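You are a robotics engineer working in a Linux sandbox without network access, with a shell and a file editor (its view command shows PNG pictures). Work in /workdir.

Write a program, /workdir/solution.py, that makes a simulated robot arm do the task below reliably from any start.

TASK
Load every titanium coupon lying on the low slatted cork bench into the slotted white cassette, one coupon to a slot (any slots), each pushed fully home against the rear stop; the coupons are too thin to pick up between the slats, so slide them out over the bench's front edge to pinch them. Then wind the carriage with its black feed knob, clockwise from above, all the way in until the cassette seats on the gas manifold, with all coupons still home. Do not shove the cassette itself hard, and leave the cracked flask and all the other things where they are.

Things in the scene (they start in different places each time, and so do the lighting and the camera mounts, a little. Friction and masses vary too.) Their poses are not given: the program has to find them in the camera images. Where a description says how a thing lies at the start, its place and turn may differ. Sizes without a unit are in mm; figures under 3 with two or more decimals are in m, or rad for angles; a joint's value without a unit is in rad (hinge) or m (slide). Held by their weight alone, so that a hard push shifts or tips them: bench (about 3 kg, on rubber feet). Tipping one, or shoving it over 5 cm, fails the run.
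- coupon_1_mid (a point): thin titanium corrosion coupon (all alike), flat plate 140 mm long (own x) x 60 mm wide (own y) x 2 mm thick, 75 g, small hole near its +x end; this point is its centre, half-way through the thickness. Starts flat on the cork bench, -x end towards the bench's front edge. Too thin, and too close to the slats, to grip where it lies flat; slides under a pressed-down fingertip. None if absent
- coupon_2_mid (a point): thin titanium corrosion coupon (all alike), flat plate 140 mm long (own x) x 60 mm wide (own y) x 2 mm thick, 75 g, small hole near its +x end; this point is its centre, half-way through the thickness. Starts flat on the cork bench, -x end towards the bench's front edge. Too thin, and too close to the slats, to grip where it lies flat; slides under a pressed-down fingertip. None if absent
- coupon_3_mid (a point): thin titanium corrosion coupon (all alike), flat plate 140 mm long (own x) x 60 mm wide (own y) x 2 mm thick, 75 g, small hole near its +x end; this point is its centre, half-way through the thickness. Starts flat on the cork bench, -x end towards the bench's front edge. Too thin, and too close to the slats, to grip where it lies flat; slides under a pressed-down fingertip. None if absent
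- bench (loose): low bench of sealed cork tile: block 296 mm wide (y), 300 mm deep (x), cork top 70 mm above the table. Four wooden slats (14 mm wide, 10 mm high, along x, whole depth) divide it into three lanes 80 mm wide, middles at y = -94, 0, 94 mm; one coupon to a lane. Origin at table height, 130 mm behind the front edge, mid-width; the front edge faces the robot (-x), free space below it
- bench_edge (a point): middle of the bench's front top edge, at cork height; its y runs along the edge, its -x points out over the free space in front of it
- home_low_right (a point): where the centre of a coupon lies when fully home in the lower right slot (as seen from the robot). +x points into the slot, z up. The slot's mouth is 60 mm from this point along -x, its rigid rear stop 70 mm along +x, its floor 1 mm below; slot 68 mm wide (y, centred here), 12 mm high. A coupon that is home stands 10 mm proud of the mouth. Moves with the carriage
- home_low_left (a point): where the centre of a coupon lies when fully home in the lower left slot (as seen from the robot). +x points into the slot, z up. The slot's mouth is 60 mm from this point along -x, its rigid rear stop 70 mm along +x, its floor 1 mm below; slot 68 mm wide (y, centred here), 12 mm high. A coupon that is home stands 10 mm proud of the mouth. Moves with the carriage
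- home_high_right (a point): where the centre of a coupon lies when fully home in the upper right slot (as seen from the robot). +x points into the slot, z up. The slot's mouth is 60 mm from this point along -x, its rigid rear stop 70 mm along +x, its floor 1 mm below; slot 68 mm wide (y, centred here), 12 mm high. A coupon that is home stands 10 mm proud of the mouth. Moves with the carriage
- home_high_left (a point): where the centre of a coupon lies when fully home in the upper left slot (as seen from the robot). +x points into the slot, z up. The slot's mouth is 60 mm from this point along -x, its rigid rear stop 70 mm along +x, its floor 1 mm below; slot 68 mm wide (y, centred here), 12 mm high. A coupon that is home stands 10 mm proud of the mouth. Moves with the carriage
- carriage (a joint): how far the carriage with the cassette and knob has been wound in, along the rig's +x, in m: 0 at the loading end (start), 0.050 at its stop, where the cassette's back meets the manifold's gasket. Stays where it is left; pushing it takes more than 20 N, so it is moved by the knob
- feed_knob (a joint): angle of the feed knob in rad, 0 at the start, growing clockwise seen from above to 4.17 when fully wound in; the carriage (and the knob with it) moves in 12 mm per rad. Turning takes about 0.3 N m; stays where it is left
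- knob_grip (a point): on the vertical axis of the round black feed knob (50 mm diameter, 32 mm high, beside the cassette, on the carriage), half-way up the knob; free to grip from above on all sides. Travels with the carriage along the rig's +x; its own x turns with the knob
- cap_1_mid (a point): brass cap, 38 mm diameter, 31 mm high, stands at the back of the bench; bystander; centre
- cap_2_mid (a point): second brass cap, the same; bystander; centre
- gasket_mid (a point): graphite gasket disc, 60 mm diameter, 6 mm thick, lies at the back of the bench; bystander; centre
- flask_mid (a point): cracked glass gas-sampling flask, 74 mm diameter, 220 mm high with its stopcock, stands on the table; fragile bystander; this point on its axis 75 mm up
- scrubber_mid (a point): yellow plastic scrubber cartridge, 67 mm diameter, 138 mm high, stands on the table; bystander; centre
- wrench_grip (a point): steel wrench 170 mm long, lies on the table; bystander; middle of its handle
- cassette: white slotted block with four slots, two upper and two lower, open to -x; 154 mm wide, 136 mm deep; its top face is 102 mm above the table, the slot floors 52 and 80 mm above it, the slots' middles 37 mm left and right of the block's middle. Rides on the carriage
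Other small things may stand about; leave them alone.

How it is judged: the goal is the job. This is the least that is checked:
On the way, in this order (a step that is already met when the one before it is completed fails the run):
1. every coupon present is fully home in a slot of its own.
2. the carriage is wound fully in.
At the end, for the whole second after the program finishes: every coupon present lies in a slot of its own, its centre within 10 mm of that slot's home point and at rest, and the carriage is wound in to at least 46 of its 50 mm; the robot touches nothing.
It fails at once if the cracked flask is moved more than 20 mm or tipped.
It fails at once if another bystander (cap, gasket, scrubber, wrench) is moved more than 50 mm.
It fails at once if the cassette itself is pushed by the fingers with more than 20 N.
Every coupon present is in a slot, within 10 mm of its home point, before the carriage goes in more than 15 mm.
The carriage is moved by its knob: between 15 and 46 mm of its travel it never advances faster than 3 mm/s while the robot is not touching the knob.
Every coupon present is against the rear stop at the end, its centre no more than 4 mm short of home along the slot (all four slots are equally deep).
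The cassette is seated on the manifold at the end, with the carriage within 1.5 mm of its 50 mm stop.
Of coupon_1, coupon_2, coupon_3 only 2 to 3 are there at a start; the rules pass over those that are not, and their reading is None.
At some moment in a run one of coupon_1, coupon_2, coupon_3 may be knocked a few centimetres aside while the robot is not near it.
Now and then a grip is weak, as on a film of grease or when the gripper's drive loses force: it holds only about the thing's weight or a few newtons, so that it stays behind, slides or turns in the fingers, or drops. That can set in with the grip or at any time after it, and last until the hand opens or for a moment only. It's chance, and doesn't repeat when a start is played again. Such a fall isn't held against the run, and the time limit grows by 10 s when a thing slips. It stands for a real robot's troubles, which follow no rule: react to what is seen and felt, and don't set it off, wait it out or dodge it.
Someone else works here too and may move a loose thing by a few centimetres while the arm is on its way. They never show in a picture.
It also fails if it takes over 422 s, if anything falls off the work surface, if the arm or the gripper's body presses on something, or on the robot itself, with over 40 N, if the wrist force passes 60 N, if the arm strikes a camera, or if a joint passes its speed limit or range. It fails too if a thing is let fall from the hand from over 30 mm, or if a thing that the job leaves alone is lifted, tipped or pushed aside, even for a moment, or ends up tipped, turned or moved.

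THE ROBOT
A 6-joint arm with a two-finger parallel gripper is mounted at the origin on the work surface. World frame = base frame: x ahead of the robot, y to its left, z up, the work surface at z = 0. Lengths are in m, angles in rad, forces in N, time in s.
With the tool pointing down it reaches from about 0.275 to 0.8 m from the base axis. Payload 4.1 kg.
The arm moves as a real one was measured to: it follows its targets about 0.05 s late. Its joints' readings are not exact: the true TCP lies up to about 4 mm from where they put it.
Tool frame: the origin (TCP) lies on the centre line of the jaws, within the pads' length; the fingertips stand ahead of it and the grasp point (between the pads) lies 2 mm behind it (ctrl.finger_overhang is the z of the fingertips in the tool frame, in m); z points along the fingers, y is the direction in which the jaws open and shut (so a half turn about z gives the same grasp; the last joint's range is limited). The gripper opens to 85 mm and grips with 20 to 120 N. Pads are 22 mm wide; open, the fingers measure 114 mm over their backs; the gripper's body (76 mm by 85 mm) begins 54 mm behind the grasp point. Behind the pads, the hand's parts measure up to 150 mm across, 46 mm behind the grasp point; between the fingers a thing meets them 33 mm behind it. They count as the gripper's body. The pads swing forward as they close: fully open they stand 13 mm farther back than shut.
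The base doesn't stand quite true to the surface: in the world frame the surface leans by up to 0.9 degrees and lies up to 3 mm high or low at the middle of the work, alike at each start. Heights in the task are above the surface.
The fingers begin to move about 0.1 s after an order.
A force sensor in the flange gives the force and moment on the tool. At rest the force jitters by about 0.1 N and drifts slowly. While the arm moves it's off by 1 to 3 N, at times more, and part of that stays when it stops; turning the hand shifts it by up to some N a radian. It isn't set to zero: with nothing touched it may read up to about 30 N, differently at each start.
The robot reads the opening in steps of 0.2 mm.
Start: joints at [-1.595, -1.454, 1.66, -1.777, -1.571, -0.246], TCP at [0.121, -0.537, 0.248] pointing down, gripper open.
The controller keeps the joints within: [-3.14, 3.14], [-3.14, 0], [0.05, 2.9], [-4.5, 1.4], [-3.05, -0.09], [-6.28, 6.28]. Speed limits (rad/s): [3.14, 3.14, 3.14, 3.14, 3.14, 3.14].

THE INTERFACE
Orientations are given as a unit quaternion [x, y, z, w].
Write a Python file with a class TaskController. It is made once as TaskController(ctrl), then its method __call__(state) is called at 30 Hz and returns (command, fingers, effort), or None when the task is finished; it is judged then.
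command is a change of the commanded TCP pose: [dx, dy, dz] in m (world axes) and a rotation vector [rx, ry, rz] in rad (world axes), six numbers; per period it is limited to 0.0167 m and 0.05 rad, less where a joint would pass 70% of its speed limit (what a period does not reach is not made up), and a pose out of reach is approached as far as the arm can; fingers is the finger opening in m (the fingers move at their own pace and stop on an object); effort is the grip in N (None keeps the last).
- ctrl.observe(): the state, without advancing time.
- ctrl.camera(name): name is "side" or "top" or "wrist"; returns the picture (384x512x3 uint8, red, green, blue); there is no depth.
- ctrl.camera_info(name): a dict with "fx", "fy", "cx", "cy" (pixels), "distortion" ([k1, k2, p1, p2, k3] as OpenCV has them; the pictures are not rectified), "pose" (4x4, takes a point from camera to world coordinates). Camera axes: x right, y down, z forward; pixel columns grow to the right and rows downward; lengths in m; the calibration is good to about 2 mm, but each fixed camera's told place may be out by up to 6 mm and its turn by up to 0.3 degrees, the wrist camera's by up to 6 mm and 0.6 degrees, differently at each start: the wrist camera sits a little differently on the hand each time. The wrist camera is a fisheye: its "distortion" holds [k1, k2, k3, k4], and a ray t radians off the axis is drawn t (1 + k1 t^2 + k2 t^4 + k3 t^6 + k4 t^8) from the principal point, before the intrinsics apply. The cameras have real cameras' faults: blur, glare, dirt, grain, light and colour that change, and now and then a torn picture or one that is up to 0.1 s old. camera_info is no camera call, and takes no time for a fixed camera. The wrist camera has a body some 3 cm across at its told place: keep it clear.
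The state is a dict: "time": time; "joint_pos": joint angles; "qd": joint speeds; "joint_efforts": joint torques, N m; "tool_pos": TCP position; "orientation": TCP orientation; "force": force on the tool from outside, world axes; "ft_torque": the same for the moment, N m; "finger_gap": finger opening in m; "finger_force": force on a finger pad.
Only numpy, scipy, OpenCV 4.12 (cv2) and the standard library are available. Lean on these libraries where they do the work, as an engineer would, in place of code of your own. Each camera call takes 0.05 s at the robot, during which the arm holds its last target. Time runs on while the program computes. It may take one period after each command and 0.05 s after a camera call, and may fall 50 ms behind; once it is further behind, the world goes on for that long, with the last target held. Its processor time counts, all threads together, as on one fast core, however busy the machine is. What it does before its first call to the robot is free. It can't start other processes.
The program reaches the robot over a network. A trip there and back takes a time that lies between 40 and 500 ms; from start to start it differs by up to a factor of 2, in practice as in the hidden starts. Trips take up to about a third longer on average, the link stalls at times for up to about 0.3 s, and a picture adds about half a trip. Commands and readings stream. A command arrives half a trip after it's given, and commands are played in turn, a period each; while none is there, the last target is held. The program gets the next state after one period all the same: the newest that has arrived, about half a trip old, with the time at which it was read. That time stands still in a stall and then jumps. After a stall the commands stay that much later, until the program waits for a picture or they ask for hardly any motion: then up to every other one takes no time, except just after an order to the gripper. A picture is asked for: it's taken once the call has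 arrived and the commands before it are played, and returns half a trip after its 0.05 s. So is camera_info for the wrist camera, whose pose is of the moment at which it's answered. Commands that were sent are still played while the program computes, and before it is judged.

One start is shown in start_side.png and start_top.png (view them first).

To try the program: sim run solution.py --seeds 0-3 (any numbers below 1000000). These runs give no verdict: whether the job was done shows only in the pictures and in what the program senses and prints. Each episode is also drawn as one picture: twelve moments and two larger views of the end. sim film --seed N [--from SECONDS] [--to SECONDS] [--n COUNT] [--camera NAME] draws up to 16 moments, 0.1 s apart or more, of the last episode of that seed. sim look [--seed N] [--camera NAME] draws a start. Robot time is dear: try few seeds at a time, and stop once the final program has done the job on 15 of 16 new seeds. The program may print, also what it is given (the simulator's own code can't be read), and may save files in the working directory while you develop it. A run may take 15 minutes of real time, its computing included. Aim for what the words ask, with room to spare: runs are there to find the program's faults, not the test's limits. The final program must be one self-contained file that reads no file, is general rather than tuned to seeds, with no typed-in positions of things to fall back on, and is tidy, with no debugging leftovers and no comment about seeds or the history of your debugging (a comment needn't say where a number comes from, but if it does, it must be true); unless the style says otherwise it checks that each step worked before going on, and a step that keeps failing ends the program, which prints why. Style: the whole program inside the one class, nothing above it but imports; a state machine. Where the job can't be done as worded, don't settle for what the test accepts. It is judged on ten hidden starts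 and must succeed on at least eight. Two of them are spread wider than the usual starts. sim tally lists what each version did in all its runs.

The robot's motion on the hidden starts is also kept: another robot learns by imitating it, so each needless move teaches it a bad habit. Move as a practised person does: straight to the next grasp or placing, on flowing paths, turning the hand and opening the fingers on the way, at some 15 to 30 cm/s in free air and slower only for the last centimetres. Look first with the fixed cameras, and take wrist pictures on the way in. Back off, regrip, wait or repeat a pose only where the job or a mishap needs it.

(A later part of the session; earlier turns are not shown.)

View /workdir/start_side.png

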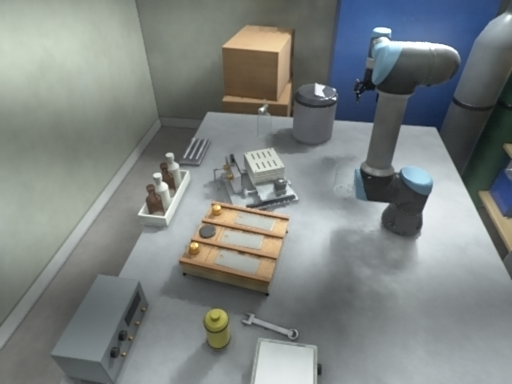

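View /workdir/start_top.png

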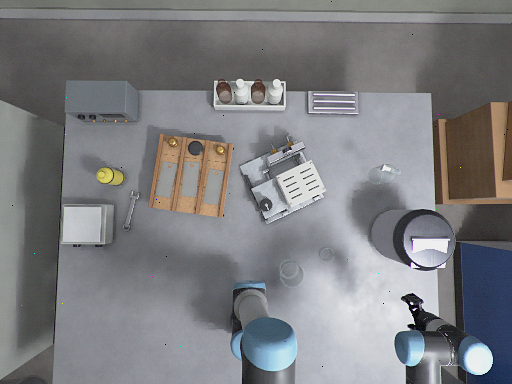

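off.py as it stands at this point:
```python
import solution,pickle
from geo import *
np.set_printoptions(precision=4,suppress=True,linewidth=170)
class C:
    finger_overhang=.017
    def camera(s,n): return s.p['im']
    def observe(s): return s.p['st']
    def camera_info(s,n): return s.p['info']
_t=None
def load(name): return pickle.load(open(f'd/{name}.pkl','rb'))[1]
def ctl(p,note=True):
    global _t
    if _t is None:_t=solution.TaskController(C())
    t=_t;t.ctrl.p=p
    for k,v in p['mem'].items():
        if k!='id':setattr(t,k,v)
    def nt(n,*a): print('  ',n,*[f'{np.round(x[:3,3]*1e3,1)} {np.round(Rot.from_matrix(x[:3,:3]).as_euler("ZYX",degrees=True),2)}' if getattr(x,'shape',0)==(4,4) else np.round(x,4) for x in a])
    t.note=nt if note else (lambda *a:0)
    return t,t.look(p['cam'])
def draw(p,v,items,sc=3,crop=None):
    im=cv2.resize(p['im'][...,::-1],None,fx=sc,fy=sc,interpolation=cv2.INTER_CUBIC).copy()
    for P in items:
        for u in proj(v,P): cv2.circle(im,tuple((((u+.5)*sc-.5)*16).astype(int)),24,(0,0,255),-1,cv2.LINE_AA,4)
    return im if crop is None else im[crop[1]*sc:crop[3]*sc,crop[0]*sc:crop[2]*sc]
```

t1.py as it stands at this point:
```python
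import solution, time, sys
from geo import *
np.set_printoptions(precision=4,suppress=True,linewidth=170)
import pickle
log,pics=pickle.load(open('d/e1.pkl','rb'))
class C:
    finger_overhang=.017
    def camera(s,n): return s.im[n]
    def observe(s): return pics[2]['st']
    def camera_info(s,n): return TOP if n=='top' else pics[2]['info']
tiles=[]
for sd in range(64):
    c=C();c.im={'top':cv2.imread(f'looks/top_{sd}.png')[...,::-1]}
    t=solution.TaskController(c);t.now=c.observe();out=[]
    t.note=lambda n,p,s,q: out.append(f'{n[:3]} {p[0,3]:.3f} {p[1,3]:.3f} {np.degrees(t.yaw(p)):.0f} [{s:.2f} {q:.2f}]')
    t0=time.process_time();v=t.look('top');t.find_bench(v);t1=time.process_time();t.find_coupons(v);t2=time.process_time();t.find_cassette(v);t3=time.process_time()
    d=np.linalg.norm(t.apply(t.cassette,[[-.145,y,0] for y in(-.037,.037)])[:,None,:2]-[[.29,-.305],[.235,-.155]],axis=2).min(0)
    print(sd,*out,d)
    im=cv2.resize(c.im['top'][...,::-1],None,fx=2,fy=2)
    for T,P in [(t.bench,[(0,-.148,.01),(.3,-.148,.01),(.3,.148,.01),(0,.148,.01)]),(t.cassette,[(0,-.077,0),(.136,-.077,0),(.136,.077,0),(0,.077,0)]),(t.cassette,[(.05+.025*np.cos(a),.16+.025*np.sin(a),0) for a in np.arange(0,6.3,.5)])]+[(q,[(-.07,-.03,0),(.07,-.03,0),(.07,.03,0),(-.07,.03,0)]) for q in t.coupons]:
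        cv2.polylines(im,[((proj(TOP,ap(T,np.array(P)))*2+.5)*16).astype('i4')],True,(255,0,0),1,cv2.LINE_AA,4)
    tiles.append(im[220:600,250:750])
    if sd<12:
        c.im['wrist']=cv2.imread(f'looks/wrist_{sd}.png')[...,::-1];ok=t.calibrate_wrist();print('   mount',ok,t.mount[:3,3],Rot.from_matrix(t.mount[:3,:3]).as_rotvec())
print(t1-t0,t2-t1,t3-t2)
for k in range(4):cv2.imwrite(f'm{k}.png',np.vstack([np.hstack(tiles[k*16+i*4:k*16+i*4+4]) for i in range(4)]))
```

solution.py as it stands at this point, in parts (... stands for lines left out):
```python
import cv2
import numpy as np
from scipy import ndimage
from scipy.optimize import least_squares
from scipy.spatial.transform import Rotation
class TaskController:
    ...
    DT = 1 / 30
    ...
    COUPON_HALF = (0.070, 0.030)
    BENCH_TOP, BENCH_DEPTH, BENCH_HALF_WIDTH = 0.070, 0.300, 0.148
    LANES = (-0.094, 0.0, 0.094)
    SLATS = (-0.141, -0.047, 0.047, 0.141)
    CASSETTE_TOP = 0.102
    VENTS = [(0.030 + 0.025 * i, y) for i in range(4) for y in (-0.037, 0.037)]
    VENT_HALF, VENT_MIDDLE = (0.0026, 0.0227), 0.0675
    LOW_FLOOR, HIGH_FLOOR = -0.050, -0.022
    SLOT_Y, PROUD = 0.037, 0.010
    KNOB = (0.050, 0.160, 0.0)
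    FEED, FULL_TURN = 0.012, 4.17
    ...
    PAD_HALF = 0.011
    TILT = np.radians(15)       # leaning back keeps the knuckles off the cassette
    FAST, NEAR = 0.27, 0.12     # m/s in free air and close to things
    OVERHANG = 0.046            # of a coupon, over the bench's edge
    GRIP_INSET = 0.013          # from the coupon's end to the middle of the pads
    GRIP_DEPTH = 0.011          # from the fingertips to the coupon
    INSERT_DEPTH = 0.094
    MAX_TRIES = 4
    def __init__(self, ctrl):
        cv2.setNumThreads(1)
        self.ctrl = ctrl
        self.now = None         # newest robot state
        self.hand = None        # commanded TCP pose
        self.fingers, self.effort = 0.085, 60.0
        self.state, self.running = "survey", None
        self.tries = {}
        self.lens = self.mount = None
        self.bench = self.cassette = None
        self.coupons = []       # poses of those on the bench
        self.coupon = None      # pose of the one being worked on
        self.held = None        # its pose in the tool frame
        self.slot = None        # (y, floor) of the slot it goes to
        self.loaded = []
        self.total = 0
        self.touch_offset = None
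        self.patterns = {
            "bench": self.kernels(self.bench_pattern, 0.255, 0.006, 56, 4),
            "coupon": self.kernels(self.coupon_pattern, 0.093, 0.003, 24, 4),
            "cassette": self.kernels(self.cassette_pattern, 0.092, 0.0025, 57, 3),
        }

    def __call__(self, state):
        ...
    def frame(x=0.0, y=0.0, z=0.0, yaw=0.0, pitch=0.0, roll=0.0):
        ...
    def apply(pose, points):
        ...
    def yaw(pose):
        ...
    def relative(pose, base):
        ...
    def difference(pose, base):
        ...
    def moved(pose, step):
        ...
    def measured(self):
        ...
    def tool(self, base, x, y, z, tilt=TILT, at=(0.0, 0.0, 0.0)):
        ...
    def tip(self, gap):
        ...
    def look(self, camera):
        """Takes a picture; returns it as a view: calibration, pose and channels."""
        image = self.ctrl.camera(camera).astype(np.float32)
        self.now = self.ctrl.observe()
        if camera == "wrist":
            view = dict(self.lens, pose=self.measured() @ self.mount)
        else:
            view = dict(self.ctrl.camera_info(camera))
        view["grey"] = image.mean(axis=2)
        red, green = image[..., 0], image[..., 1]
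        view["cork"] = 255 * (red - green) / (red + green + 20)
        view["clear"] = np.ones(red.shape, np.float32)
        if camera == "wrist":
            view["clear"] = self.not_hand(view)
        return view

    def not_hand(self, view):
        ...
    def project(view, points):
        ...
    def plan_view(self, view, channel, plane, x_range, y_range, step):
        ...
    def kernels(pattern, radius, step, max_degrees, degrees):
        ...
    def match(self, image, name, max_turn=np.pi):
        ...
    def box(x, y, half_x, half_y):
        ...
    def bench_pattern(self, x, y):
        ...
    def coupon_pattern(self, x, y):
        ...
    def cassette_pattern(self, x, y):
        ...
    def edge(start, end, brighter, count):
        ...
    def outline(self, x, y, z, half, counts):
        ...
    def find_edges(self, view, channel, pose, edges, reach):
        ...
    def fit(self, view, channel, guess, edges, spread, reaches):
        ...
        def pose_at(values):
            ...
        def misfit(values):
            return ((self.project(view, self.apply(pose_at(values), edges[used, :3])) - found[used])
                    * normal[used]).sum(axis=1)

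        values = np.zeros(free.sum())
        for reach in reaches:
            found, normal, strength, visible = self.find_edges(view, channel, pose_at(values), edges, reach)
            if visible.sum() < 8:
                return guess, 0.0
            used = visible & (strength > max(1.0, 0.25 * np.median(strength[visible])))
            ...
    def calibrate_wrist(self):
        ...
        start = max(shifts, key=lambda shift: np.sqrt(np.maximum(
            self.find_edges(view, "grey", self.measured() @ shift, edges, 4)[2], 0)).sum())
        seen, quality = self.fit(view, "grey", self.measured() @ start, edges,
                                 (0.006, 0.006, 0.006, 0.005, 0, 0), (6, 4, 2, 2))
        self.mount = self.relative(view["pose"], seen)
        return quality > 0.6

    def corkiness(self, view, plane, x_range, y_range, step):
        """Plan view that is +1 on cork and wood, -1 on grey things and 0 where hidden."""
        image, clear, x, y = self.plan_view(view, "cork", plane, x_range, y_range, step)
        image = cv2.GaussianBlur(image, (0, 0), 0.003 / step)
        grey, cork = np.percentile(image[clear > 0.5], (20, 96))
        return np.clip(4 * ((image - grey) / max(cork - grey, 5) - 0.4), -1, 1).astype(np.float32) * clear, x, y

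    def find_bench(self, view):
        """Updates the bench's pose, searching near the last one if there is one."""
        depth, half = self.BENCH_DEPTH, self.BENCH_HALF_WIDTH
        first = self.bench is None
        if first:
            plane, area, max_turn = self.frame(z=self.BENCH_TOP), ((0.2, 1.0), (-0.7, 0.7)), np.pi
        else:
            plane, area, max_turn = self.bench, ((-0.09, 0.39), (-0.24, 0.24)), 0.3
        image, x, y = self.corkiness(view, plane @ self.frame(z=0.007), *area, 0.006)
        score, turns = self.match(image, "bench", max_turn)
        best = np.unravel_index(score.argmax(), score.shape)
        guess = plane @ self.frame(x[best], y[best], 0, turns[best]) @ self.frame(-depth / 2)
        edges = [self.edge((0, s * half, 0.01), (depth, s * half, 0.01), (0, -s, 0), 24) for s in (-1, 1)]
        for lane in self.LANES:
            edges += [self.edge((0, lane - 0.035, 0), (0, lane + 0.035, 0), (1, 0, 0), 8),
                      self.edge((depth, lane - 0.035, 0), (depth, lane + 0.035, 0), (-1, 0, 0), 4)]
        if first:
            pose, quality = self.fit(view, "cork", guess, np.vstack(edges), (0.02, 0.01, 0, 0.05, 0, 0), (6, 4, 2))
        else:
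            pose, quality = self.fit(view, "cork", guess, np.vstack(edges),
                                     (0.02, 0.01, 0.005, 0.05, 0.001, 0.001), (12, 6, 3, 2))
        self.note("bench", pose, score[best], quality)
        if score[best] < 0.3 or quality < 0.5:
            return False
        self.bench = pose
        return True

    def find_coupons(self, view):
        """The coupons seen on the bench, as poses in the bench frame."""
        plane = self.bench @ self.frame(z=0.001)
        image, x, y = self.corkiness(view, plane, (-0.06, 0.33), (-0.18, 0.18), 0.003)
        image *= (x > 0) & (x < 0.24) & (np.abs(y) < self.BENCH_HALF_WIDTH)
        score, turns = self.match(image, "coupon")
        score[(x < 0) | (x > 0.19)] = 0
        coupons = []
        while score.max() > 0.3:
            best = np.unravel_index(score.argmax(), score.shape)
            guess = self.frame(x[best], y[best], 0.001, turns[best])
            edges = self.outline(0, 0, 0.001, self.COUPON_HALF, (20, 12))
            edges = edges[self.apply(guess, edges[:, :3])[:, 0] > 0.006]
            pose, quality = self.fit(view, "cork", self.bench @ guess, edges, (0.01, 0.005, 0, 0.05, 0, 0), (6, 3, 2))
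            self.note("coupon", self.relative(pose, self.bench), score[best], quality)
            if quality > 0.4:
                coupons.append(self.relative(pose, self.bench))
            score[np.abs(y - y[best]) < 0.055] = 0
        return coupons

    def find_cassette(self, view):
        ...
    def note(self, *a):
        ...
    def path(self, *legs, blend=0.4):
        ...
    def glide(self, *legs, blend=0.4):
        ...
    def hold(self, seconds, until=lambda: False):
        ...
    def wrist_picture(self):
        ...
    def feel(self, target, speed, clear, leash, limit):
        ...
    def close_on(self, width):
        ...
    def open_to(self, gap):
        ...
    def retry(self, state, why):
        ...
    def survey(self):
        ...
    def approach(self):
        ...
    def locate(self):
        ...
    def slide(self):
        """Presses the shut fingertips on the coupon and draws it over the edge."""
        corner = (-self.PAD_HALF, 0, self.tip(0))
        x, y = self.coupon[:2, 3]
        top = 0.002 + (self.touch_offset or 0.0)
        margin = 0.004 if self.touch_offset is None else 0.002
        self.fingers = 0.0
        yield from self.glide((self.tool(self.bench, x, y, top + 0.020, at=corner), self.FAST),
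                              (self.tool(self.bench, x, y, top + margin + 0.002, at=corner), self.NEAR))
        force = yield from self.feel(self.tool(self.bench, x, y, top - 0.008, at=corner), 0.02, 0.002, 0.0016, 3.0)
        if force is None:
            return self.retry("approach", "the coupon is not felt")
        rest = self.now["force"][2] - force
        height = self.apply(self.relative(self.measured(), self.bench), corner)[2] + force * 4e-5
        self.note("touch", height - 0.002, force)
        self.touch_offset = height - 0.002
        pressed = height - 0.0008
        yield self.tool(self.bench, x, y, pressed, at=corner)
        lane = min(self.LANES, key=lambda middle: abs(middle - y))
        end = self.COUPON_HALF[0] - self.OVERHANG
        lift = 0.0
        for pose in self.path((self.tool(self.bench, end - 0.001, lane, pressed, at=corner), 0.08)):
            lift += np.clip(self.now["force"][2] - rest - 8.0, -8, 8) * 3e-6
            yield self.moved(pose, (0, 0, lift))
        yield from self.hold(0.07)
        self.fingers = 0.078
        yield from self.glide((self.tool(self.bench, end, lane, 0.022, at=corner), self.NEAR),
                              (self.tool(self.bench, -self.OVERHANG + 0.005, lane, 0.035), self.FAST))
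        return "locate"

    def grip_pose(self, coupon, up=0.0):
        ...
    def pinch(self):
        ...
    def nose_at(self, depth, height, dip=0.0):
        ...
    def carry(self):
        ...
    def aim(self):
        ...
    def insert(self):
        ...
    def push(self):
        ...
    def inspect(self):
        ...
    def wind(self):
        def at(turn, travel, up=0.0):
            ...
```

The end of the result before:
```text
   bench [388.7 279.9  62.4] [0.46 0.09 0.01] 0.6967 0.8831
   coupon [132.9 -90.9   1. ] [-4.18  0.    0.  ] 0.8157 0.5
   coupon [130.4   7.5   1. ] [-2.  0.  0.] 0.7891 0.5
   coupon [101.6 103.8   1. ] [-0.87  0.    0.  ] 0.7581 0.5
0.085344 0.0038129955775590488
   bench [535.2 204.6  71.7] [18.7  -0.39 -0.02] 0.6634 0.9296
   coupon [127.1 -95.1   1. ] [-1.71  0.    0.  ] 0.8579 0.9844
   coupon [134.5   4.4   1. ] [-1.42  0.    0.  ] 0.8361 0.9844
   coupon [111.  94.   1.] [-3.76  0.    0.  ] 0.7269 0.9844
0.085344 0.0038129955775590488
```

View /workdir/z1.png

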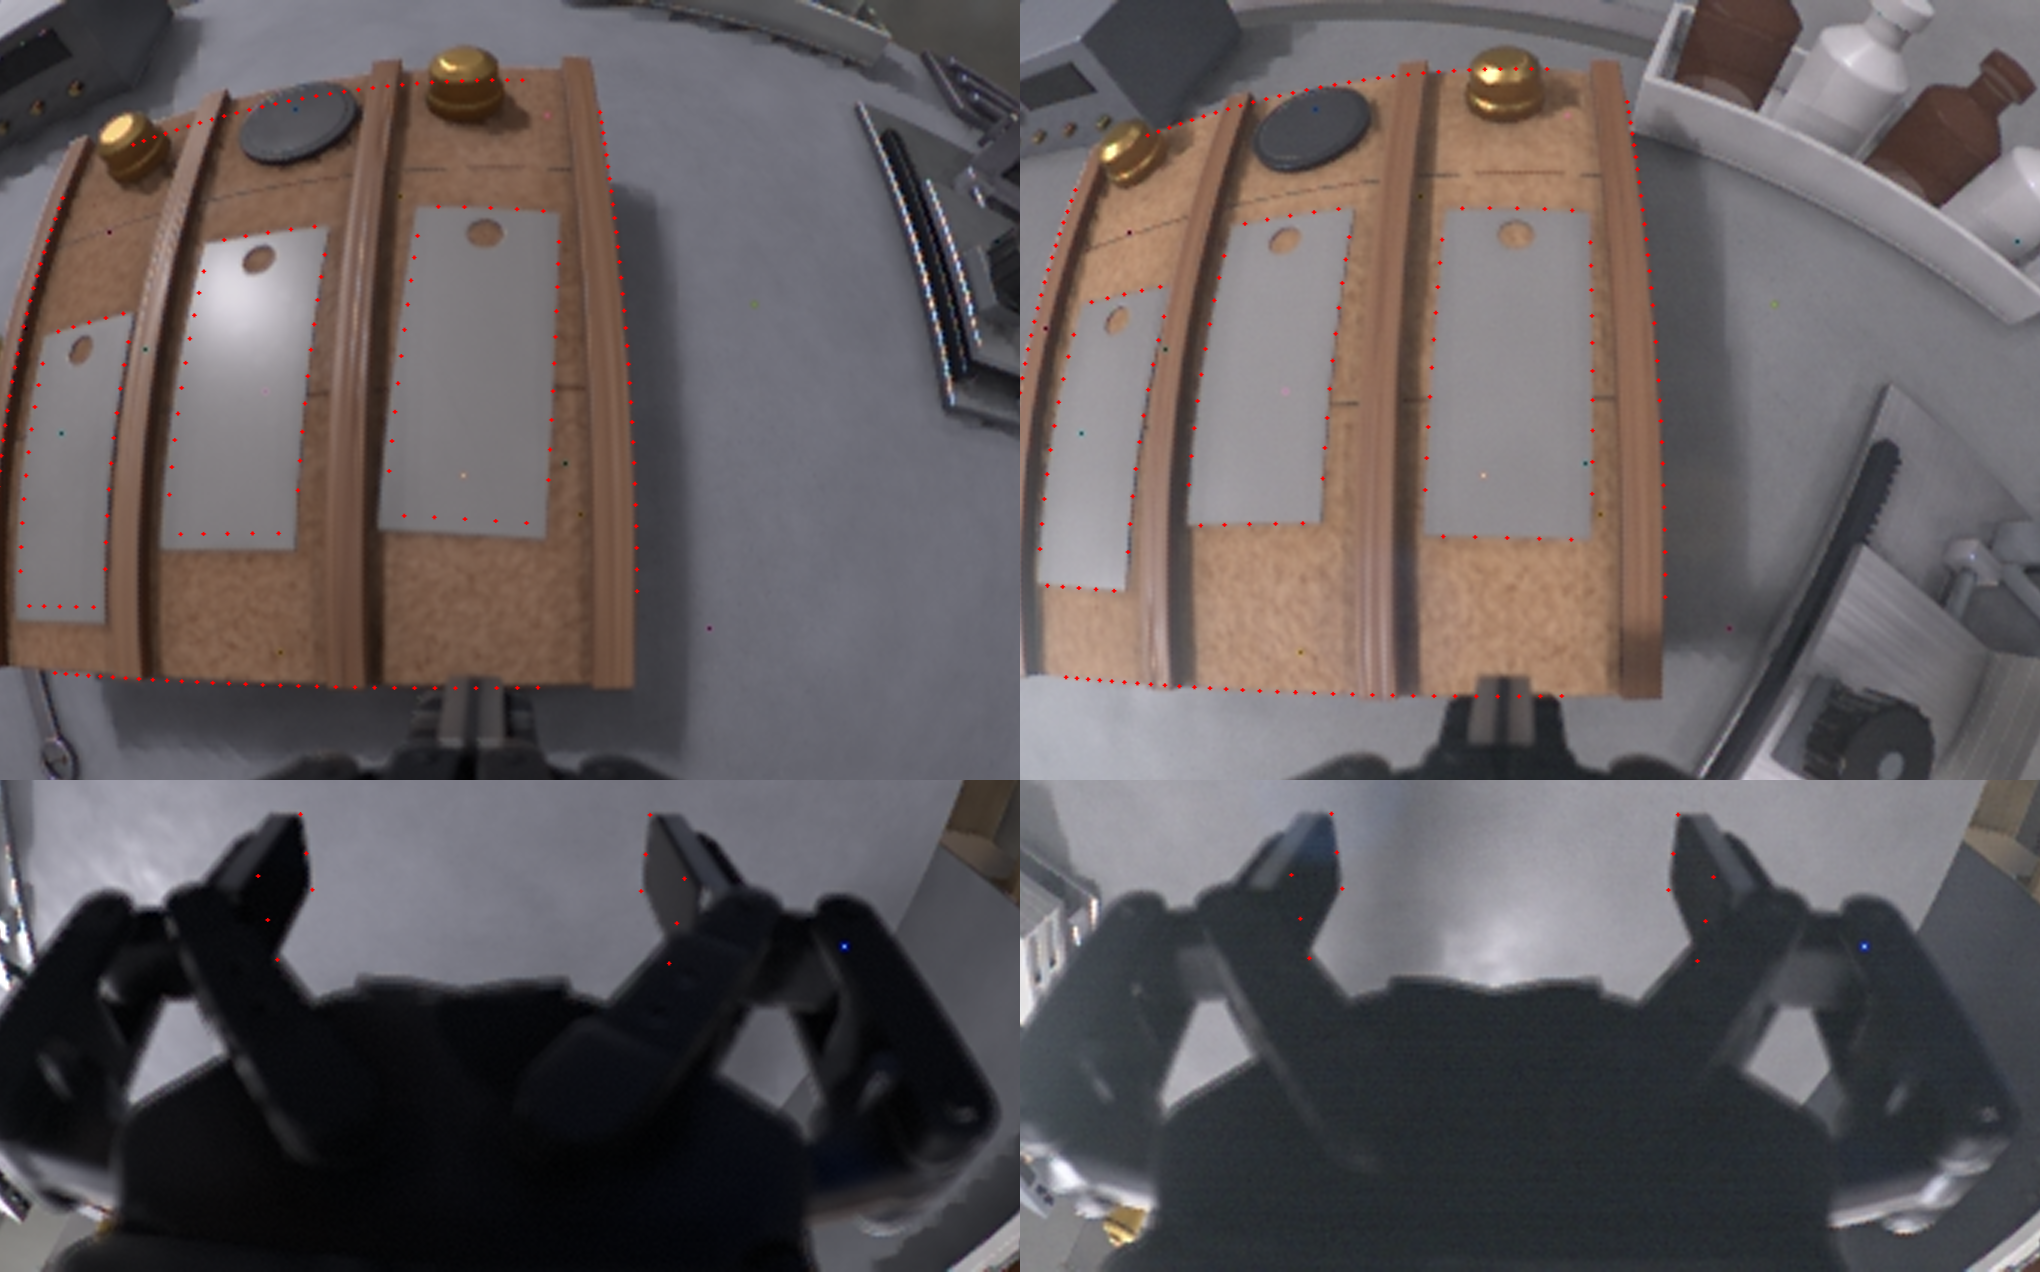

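```bash
cd /workdir; python3 - <<'E'
s=open('solution.py').read()
a=s.index("    def corkiness(");b=s.index("    def find_bench(")
s=s[:a]+'''    def cork_channel(self, view, plane, x_range, y_range):
        """Adds a channel that runs from -1 on grey things to +1 on cork and wood,
        scaled on an area that holds both."""
        image, clear, _, _ = self.plan_view(view, "redness", plane, x_range, y_range, 0.006)
        values = cv2.blur(image, (2, 2))[clear > 0.5]
        split = np.mean(np.percentile(values, (15, 97)))
        for _ in range(3):
            grey, cork = np.median(values[values <= split]), np.median(values[values >= split])
            split = (grey + cork) / 2
        view["cork"] = np.clip((view["redness"] - split) / max(cork - split, 3), -1, 1).astype(np.float32)

'''+s[b:]
s=s.replace('view["cork"] = 255 * (red','view["redness"] = 255 * (red')
s=s.replace('''        image, x, y = self.corkiness(view, plane @ self.frame(z=0.007), *area, 0.006)
        score, turns = self.match(image, "bench", max_turn)''','''        self.cork_channel(view, plane, *area)
        image, clear, x, y = self.plan_view(view, "cork", plane @ self.frame(z=0.007), *area, 0.006)
        score, turns = self.match(image * clear, "bench", max_turn)''')
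s=s.replace('''        image, x, y = self.corkiness(view, plane, (-0.06, 0.33), (-0.18, 0.18), 0.003)
        image *= (x > 0)''','''        image, clear, x, y = self.plan_view(view, "cork", plane, (-0.06, 0.33), (-0.18, 0.18), 0.003)
        image *= clear * (x > 0)''')
s=s.replace("strength > max(1.0, 0.25 * np.median(strength[visible]))","strength > max(1e-3, 0.25 * np.median(strength[visible]))")
s=s.replace('''            edges += [self.edge((0, lane - 0.035, 0), (0, lane + 0.035, 0), (1, 0, 0), 8),
                      self.edge((depth, lane - 0.035, 0), (depth, lane + 0.035, 0), (-1, 0, 0), 4)]
''','''            edges.append(self.edge((0, lane - 0.035, 0), (0, lane + 0.035, 0), (1, 0, 0), 8))
        for slat in self.SLATS:
            edges.append(self.edge((depth, slat - 0.004, 0.01), (depth, slat + 0.004, 0.01), (-1, 0, 0), 3))
''')
s=s.replace("(12, 6, 3, 2))","(9, 6, 3, 2))")
open('solution.py','w').write(s)
E
python3 - <<'E'
from off import *
for n in ['081952_65','082311_1945','082350_773','082426_841']:
    P=load(n);print(n)
    for p in P:
        if p['tag'].startswith('locate'):
            t,v=ctl(p,False);t.note=lambda n,p,s,q:print(n[0],f'{s:.2f} {q:.2f}',end=' | ');t.find_bench(v);cs=t.find_coupons(v)
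            c=min(cs,key=lambda c:abs(c[1,3]-t.coupon[1,3]));E=t.outline(0,0,.001,(.07,.03),(20,12));E=E[ap(c,E[:,:3])[:,0]>.006]
            q,ql=t.fit(v,'cork',t.bench@c,E,(.01,.005,.01,.05,0,0),(3,2,2))
            print('\n    ',p['tag'],t.bench[:3,3]*1e3,'x',round(c[0,3]*1e3,1),'bench z',round((t.bench@c)[2,3]*1e3-1,1),'coupon z',round(q[2,3]*1e3-1,1),ql,'touch',None if p['mem']['touch_offset'] is None else round((p['mem']['bench']@p['mem']['coupon'])[2,3]*1e3-1+p['mem']['touch_offset']*1e3,1))
# BA
P=[p for p in load('081952_65') if p['tag'].split()[0] in('aim','insert','inspect','wind')]
M=[]
for p in P:
    t,v=ctl(p,False);t.find_cassette(v);E=np.vstack([t.outline(u,w,0,t.VENT_HALF,(2,6)) for u,w in t.VENTS])
    f,nr,s,vis=t.find_edges(v,'grey',t.cassette,E,2);M.append((v,t.measured(),f,nr,vis&(s>5),0.05 if p['tag'].startswith('wind') else 0));c0=t.cassette if len(M)==1 else c0
m0=t.mount
def f(x):
    return np.concatenate([((proj(dict(v,pose=H@T6(x[6:])@m0),ap(c0@T6(x[:6]),E[:,:3]+[d,0,0]))-q)*nr).sum(1)[u] for v,H,q,nr,u,d in M])
r=least_squares(f,np.zeros(12),loss='cauchy',f_scale=.5,x_scale=1e-3);print(r.x[:3]*1e3,np.degrees(r.x[3:6]),'tool corr',r.x[6:9]*1e3,np.degrees(r.x[9:]),np.median(abs(r.fun)));print(c0@T6(r.x[:6]))
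E
```

```text
081952_65
b 0.64 0.96 | 
Traceback (most recent call last):
  File "<stdin>", line 6, in <module>
  File "/workdir/solution.py", line 364, in find_coupons
    image *= clear * (x > 0) & (x < 0.24) & (np.abs(y) < self.BENCH_HALF_WIDTH)
             ~~~~~~~~~~~~~~~~^~~~~~~~~~~~
TypeError: ufunc 'bitwise_and' not supported for the input types, and the inputs could not be safely coerced to any supported types according to the casting rule ''safe''
```

```bash
cd /workdir; sed -i 's/image \*= clear \* (x > 0) & (x < 0.24) & (np.abs(y) < self.BENCH_HALF_WIDTH)/image *= clear * self.box(x - 0.12, y, 0.12, self.BENCH_HALF_WIDTH)/' solution.py
cat > t2.py <<'E'
from off import *
import sys
for n in sys.argv[1:]:
    P=load(n);print(n)
    for p in P:
        if p['tag'].startswith('locate'):
            t,v=ctl(p,False);t.note=lambda n,p,s,q:print(n[0],f'{s:.2f} {q:.2f}',end=' | ');t.find_bench(v);cs=t.find_coupons(v)
            c=min(cs,key=lambda c:abs(c[1,3]-t.coupon[1,3]));E=t.outline(0,0,.001,(.07,.03),(20,12));E=E[ap(c,E[:,:3])[:,0]>.006]
            q,ql=t.fit(v,'cork',t.bench@c,E,(.01,.005,.01,.05,0,0),(3,2,2))
            print('\n    ',p['tag'],t.bench[:3,3]*1e3,'x',round(c[0,3]*1e3,1),'bench z',round((t.bench@c)[2,3]*1e3-1,1),'coupon z',round(q[2,3]*1e3-1,1),ql,'touch',None if p['mem']['touch_offset'] is None else round((p['mem']['bench']@p['mem']['coupon'])[2,3]*1e3-1+p['mem']['touch_offset']*1e3,1))
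E
cat > ba2.py <<'E'
from off import *
import sys
for n in sys.argv[1:]:
  P=[p for p in load(n) if p['tag'].split()[0] in('aim','insert','inspect','wind','verify')]
  M=[]
  for p in P:
    t,v=ctl(p,False);t.find_cassette(v);E=np.vstack([t.outline(u,w,0,t.VENT_HALF,(2,6)) for u,w in t.VENTS])
    f,nr,s,vis=t.find_edges(v,'grey',t.cassette,E,2);M.append((v,t.measured(),f,nr,vis&(s>3),0.05 if p['tag'].split()[0] in('wind','verify') else 0));c0=t.cassette if len(M)==1 else c0
  m0=t.mount
  def f(x):
    return np.concatenate([((proj(dict(v,pose=H@T6(x[6:])@m0),ap(c0@T6(x[:6]),E[:,:3]+[d,0,0]))-q)*nr).sum(1)[u] for v,H,q,nr,u,d in M])
  r=least_squares(f,np.zeros(12),loss='cauchy',f_scale=.5,x_scale=1e-3);c=c0@T6(r.x[:6]);print(n,r.x[:3]*1e3,np.degrees(r.x[3:6]),'tool corr',r.x[6:9]*1e3,np.degrees(r.x[9:]),np.median(abs(r.fun)),c[:3,3],np.degrees(c[:2,2]))
E
python3 t2.py 081952_65 082311_1945 082350_773 082426_841; python3 ba2.py 081952_65
```

```text
081952_65
b 0.64 0.96 | c 0.73 1.00 | c 0.69 1.00 | c 0.59 0.94 | 
     locate 5.2 [ 467.4676 -136.1172   70.3623] x 126.1 bench z 70.3 coupon z 69.5 1.0 touch None
b 0.64 0.72 | c 0.74 0.98 | c 0.68 0.89 | c 0.47 1.00 | 
     locate 11.4 [ 467.0087 -135.4723   70.2917] x 23.9 bench z 70.3 coupon z 70.5 1.0 touch 67.5
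b 0.72 0.90 | c 0.76 1.00 | c 0.67 1.00 | c 0.49 1.00 | 
     locate 25.1 [ 469.0528 -133.9094   72.0413] x 124.2 bench z 71.9 coupon z 71.5 1.0 touch 67.8
b 0.68 0.78 | c 0.76 1.00 | c 0.49 1.00 | c 0.44 1.00 | 
     locate 30.5 [ 467.956  -133.309    71.6583] x 24.8 bench z 71.6 coupon z 72.1 1.0 touch 68.6
b 0.70 0.90 | c 0.73 1.00 | c 0.48 1.00 | 
     locate 42.8 [ 468.5729 -135.801    71.6196] x 124.9 bench z 71.3 coupon z 71.0 1.0 touch 68.2
b 0.70 0.79 | c 0.48 1.00 | c 0.47 1.00 | 
     locate 48.1 [ 468.0793 -134.3793   71.8   ] x 23.8 bench z 71.7 coupon z 71.9 1.0 touch 68.0
082311_1945
b 0.70 0.96 | c 0.80 1.00 | c 0.79 0.98 | c 0.77 0.98 | 
     locate 4.9 [479.1949 -98.4241  70.2504] x 140.2 bench z 69.2 coupon z 69.5 0.984375 touch None
b 0.67 0.83 | c 0.79 1.00 | c 0.75 1.00 | c 0.52 1.00 | 
     locate 11.5 [478.4513 -97.4932  70.3005] x 24.9 bench z 70.1 coupon z 69.1 1.0 touch 67.5
082350_773
b 0.63 0.95 | c 0.79 1.00 | c 0.78 1.00 | c 0.73 1.00 | 
     locate 6.2 [390.6793 282.5306  73.5871] x 124.2 bench z 72.3 coupon z 71.9 1.0 touch None
b 0.56 0.97 | c 0.79 1.00 | c 0.77 1.00 | c 0.75 1.00 | 
     locate 10.8 [390.4634 282.5348  72.549 ] x 124.1 bench z 71.6 coupon z 71.4 1.0 touch None
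b 0.57 0.95 | c 0.79 1.00 | c 0.77 1.00 | c 0.75 1.00 | 
     locate 15.6 [390.5831 282.4192  73.0268] x 123.5 bench z 72.0 coupon z 71.6 1.0 touch None
b 0.57 0.96 | c 0.79 1.00 | c 0.77 1.00 | c 0.74 1.00 | 
     locate 20.2 [390.6595 282.4053  72.9792] x 123.3 bench z 71.8 coupon z 71.6 1.0 touch None
082426_841
b 0.63 0.99 | c 0.77 1.00 | c 0.75 0.98 | c 0.66 0.95 | 
     locate 5.9 [535.2762 204.4909  71.6157] x 127.1 bench z 72.5 coupon z 71.7 1.0 touch None
b 0.62 0.86 | c 0.77 1.00 | c 0.71 0.97 | c 0.51 1.00 | 
     locate 12.8 [534.5081 204.8102  71.5112] x 24.3 bench z 71.7 coupon z 71.3 1.0 touch 69.5
b 0.69 0.99 | c 0.78 0.98 | c 0.75 1.00 | 
     locate 20.0 [535.9756 205.4356  72.242 ] x 134.6 bench z 73.3 coupon z 73.2 0.984375 touch 69.3
b 0.66 0.88 | c 0.74 1.00 | c 0.51 1.00 | 
     locate 25.7 [534.8172 206.126   71.8829] x 24.7 bench z 72.1 coupon z 72.4 1.0 touch 69.9
b 0.71 0.96 | c 0.80 1.00 | 
     locate 33.5 [536.2057 206.7868  72.2332] x 111.1 bench z 73.1 coupon z 73.1 1.0 touch 69.4
b 0.67 0.87 | c 0.53 1.00 | 
     locate 38.7 [535.2849 206.7054  72.1071] x 24.8 bench z 72.3 coupon z 72.9 1.0 touch 70.3
081952_65 [-5.9607 -0.2976 37.3968] [ 0.2969  0.1229 -0.3794] tool corr [  3.5172  -0.5343 -38.3048] [ 0.1061 -0.1043  0.4779] 0.18004087930133078 [0.5575 0.1749 0.1409] [ 0.1108 -0.224 ]
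```

```bash
cd /workdir; sim film --seed 2 --from 58.4 --to 59.6 --n 4 --camera top; python3 - <<'E'
from off import *
P=load('081952_65')
a=[cv2.resize(P[k]['im'][y:y+170,x:x+250,::-1],None,fx=4,fy=4,interpolation=cv2.INTER_CUBIC) for k,x,y in[(14,130,30),(15,100,130),(12,130,40),(12,130,130)]]
cv2.imwrite('z1.png',np.vstack([np.hstack(a[:2]),np.hstack(a[2:])]))
for k in (11,12,14):
    t,v=ctl(P[k]);t.find_bench(v);t.find_coupons(v)
E
ls -t pics | head -1
```

View /workdir/z1.png

```text
picture: /workdir/pics/part_0_2.png
   bench [ 468.1 -134.4   71.8] [-2.65  0.25 -0.04] 0.6989 0.7949
   coupon [ 23.6 -94.7   1. ] [-0.97  0.    0.  ] 0.4811 1.0
   coupon [23.8 -1.6  1. ] [4.04 0.   0.  ] 0.4666 1.0
   bench [ 468.7 -100.1   85.5] [-2.69  0.07  0.03] 0.6105 0.7976
   coupon [  20.5 -102.5    1. ] [-2.84  0.    0.  ] 0.3956 0.9744
   bench [ 472.  -109.9   80.3] [-2.81  0.39 -1.04] 0.6588 0.869
   coupon [   5.9 -103.2    1. ] [-3.77  0.    0.  ] 0.3083 0.6364
part_0_2.png
```

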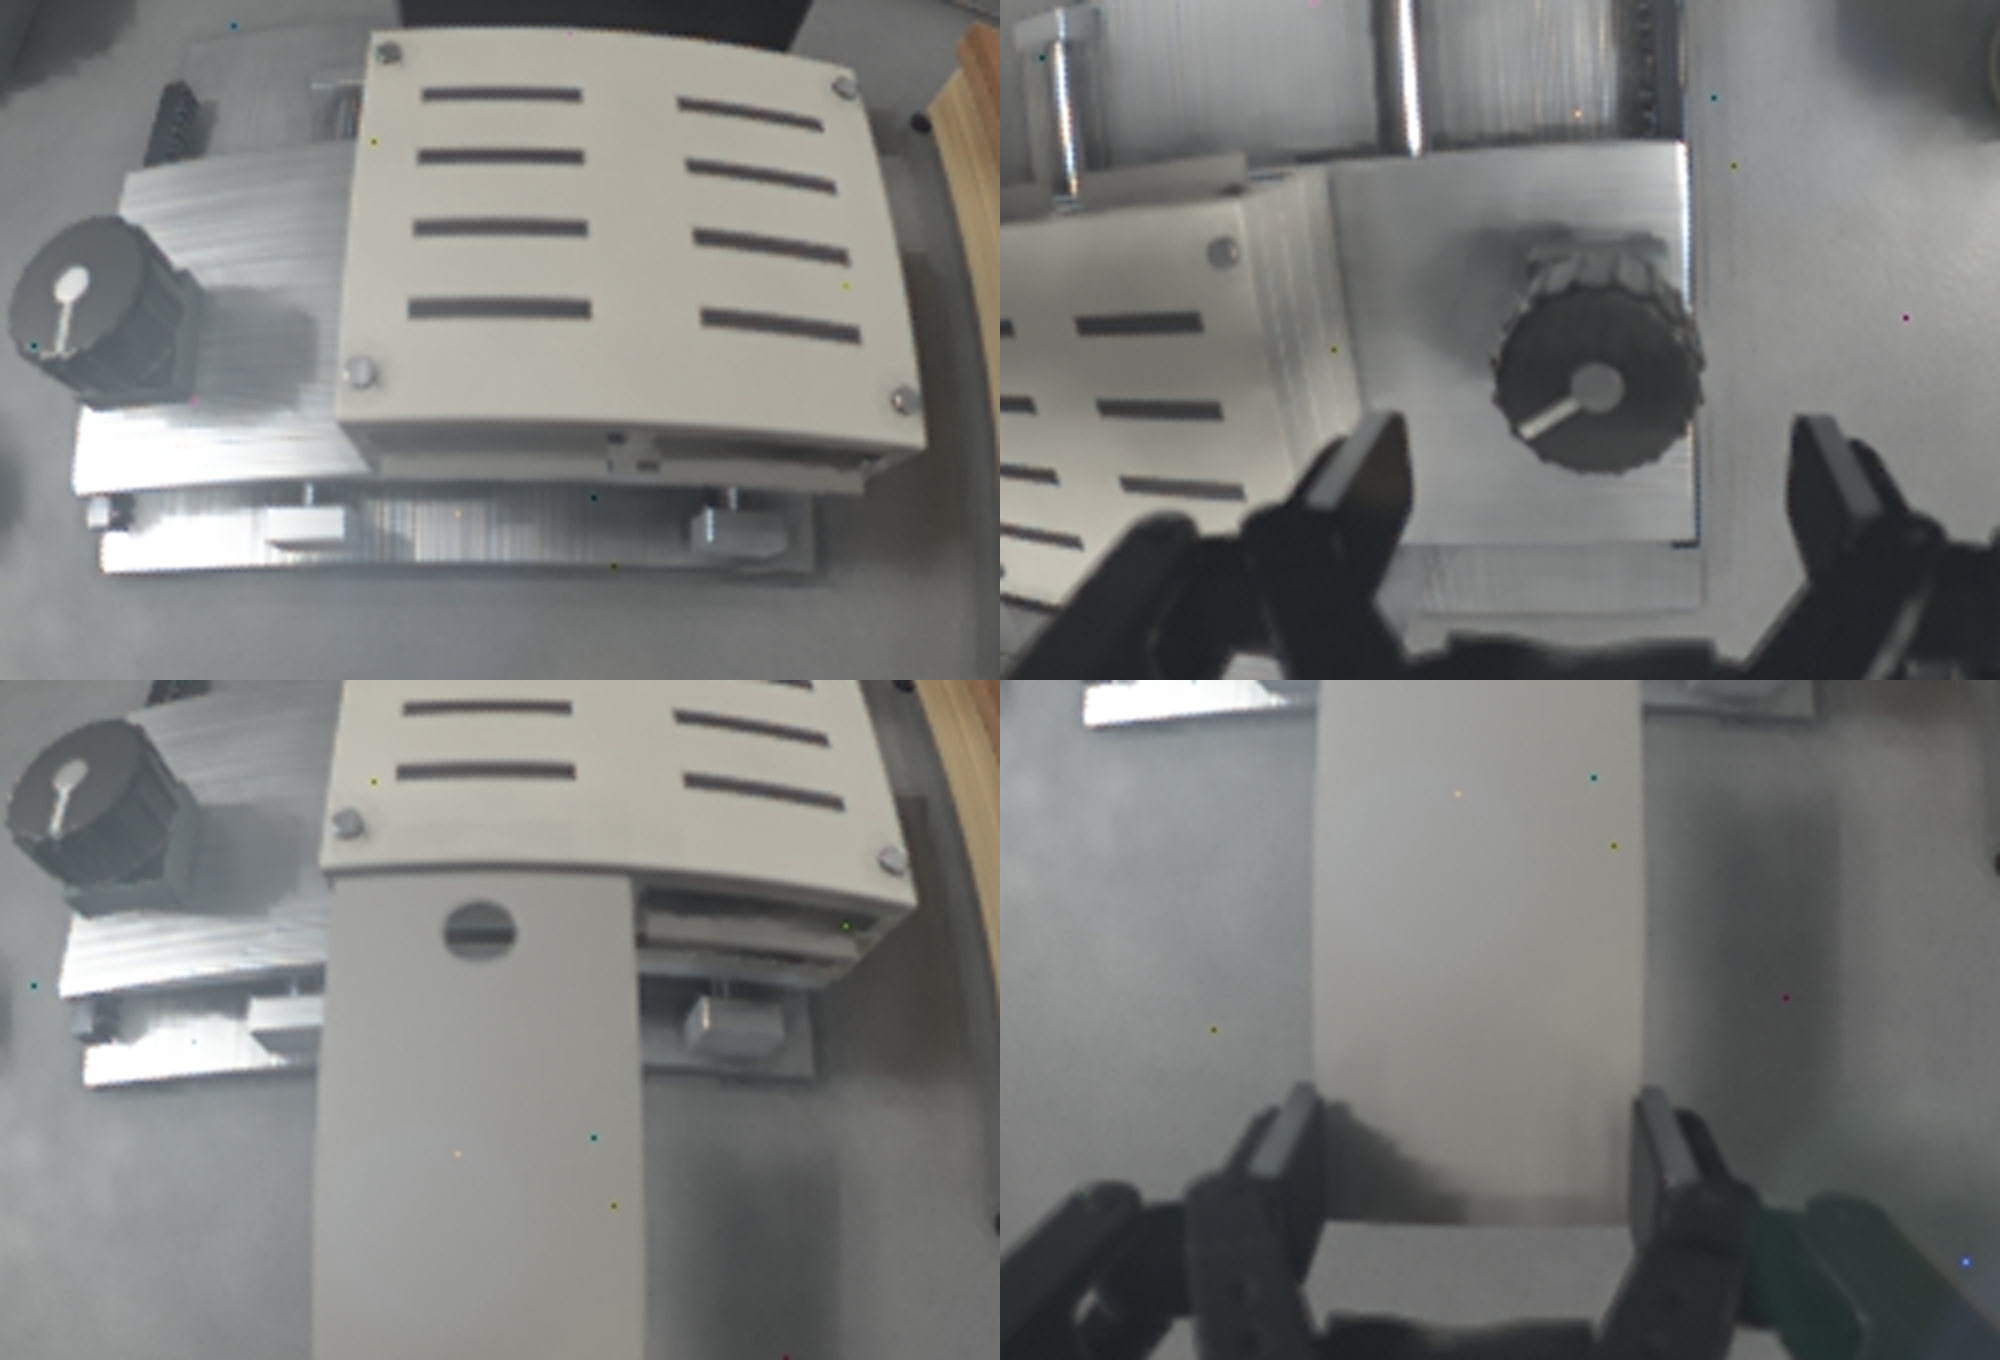

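View /workdir/pics/part_0_2.png

```bash
cd /workdir; python3 - <<'E'
from off import *
P=load('081952_65')
a=[]
for k in (11,12,13,14):
    t,v=ctl(P[k],False);B=P[11]['mem']['bench']
    a.append(np.dstack([cv2.flip(t.plan_view(dict(v,c=P[k]['im'][...,c].copy()),'c',B,(-.1,.2),(-.16,.16),.0007)[0],-1) for c in(2,1,0)]))
cv2.imwrite('z2.png',np.hstack(a))
E
```

View /workdir/z2.png

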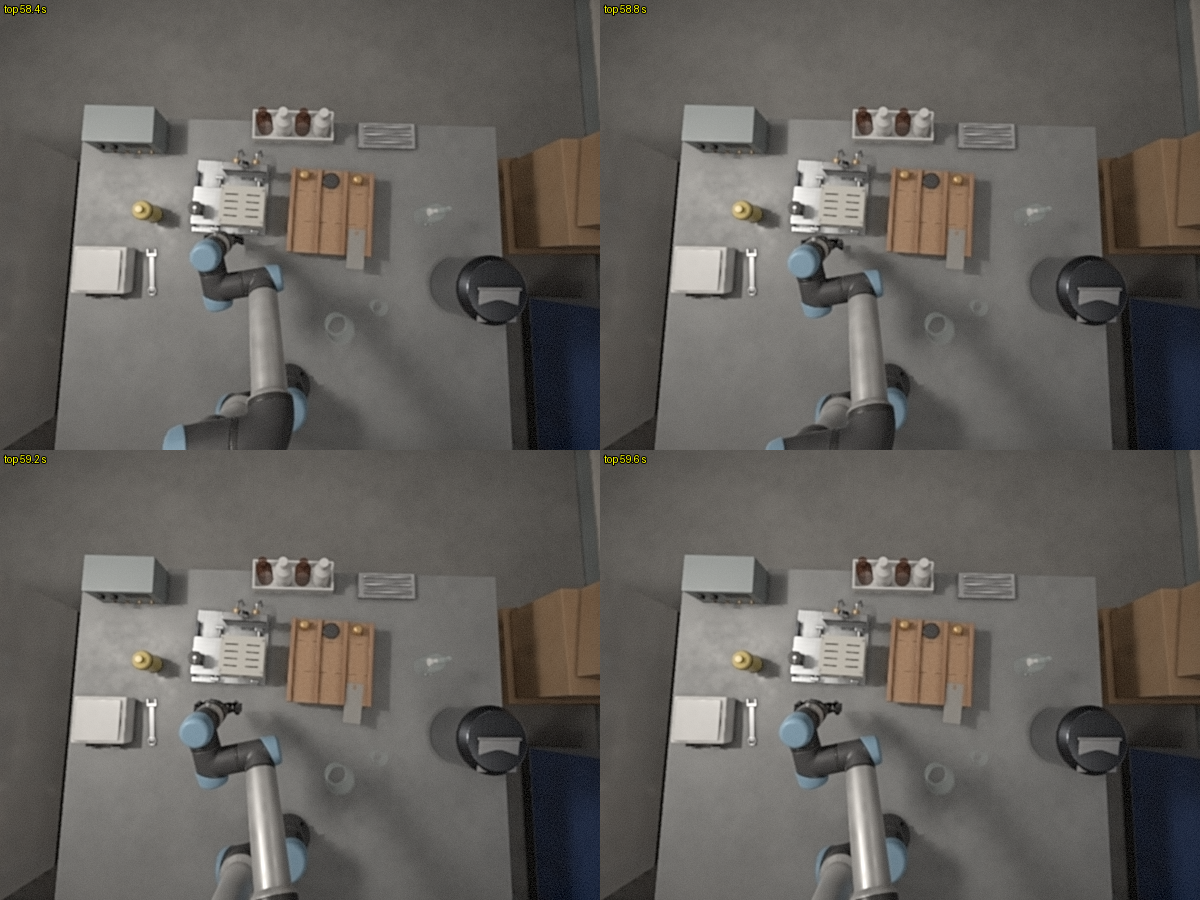

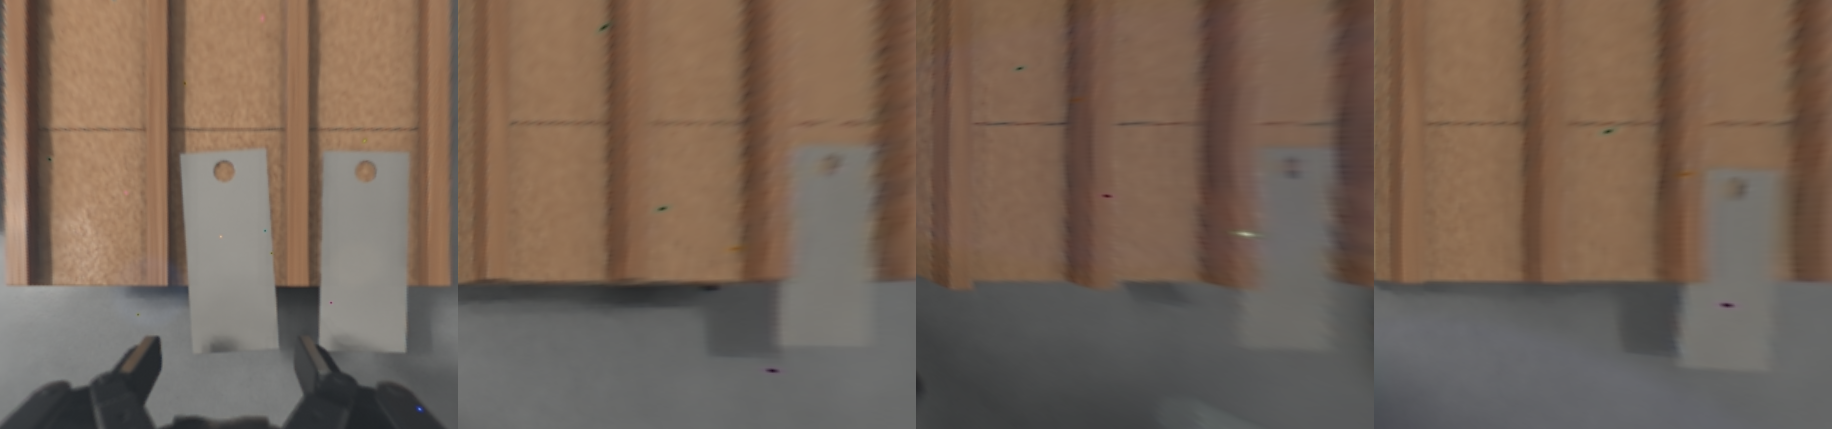

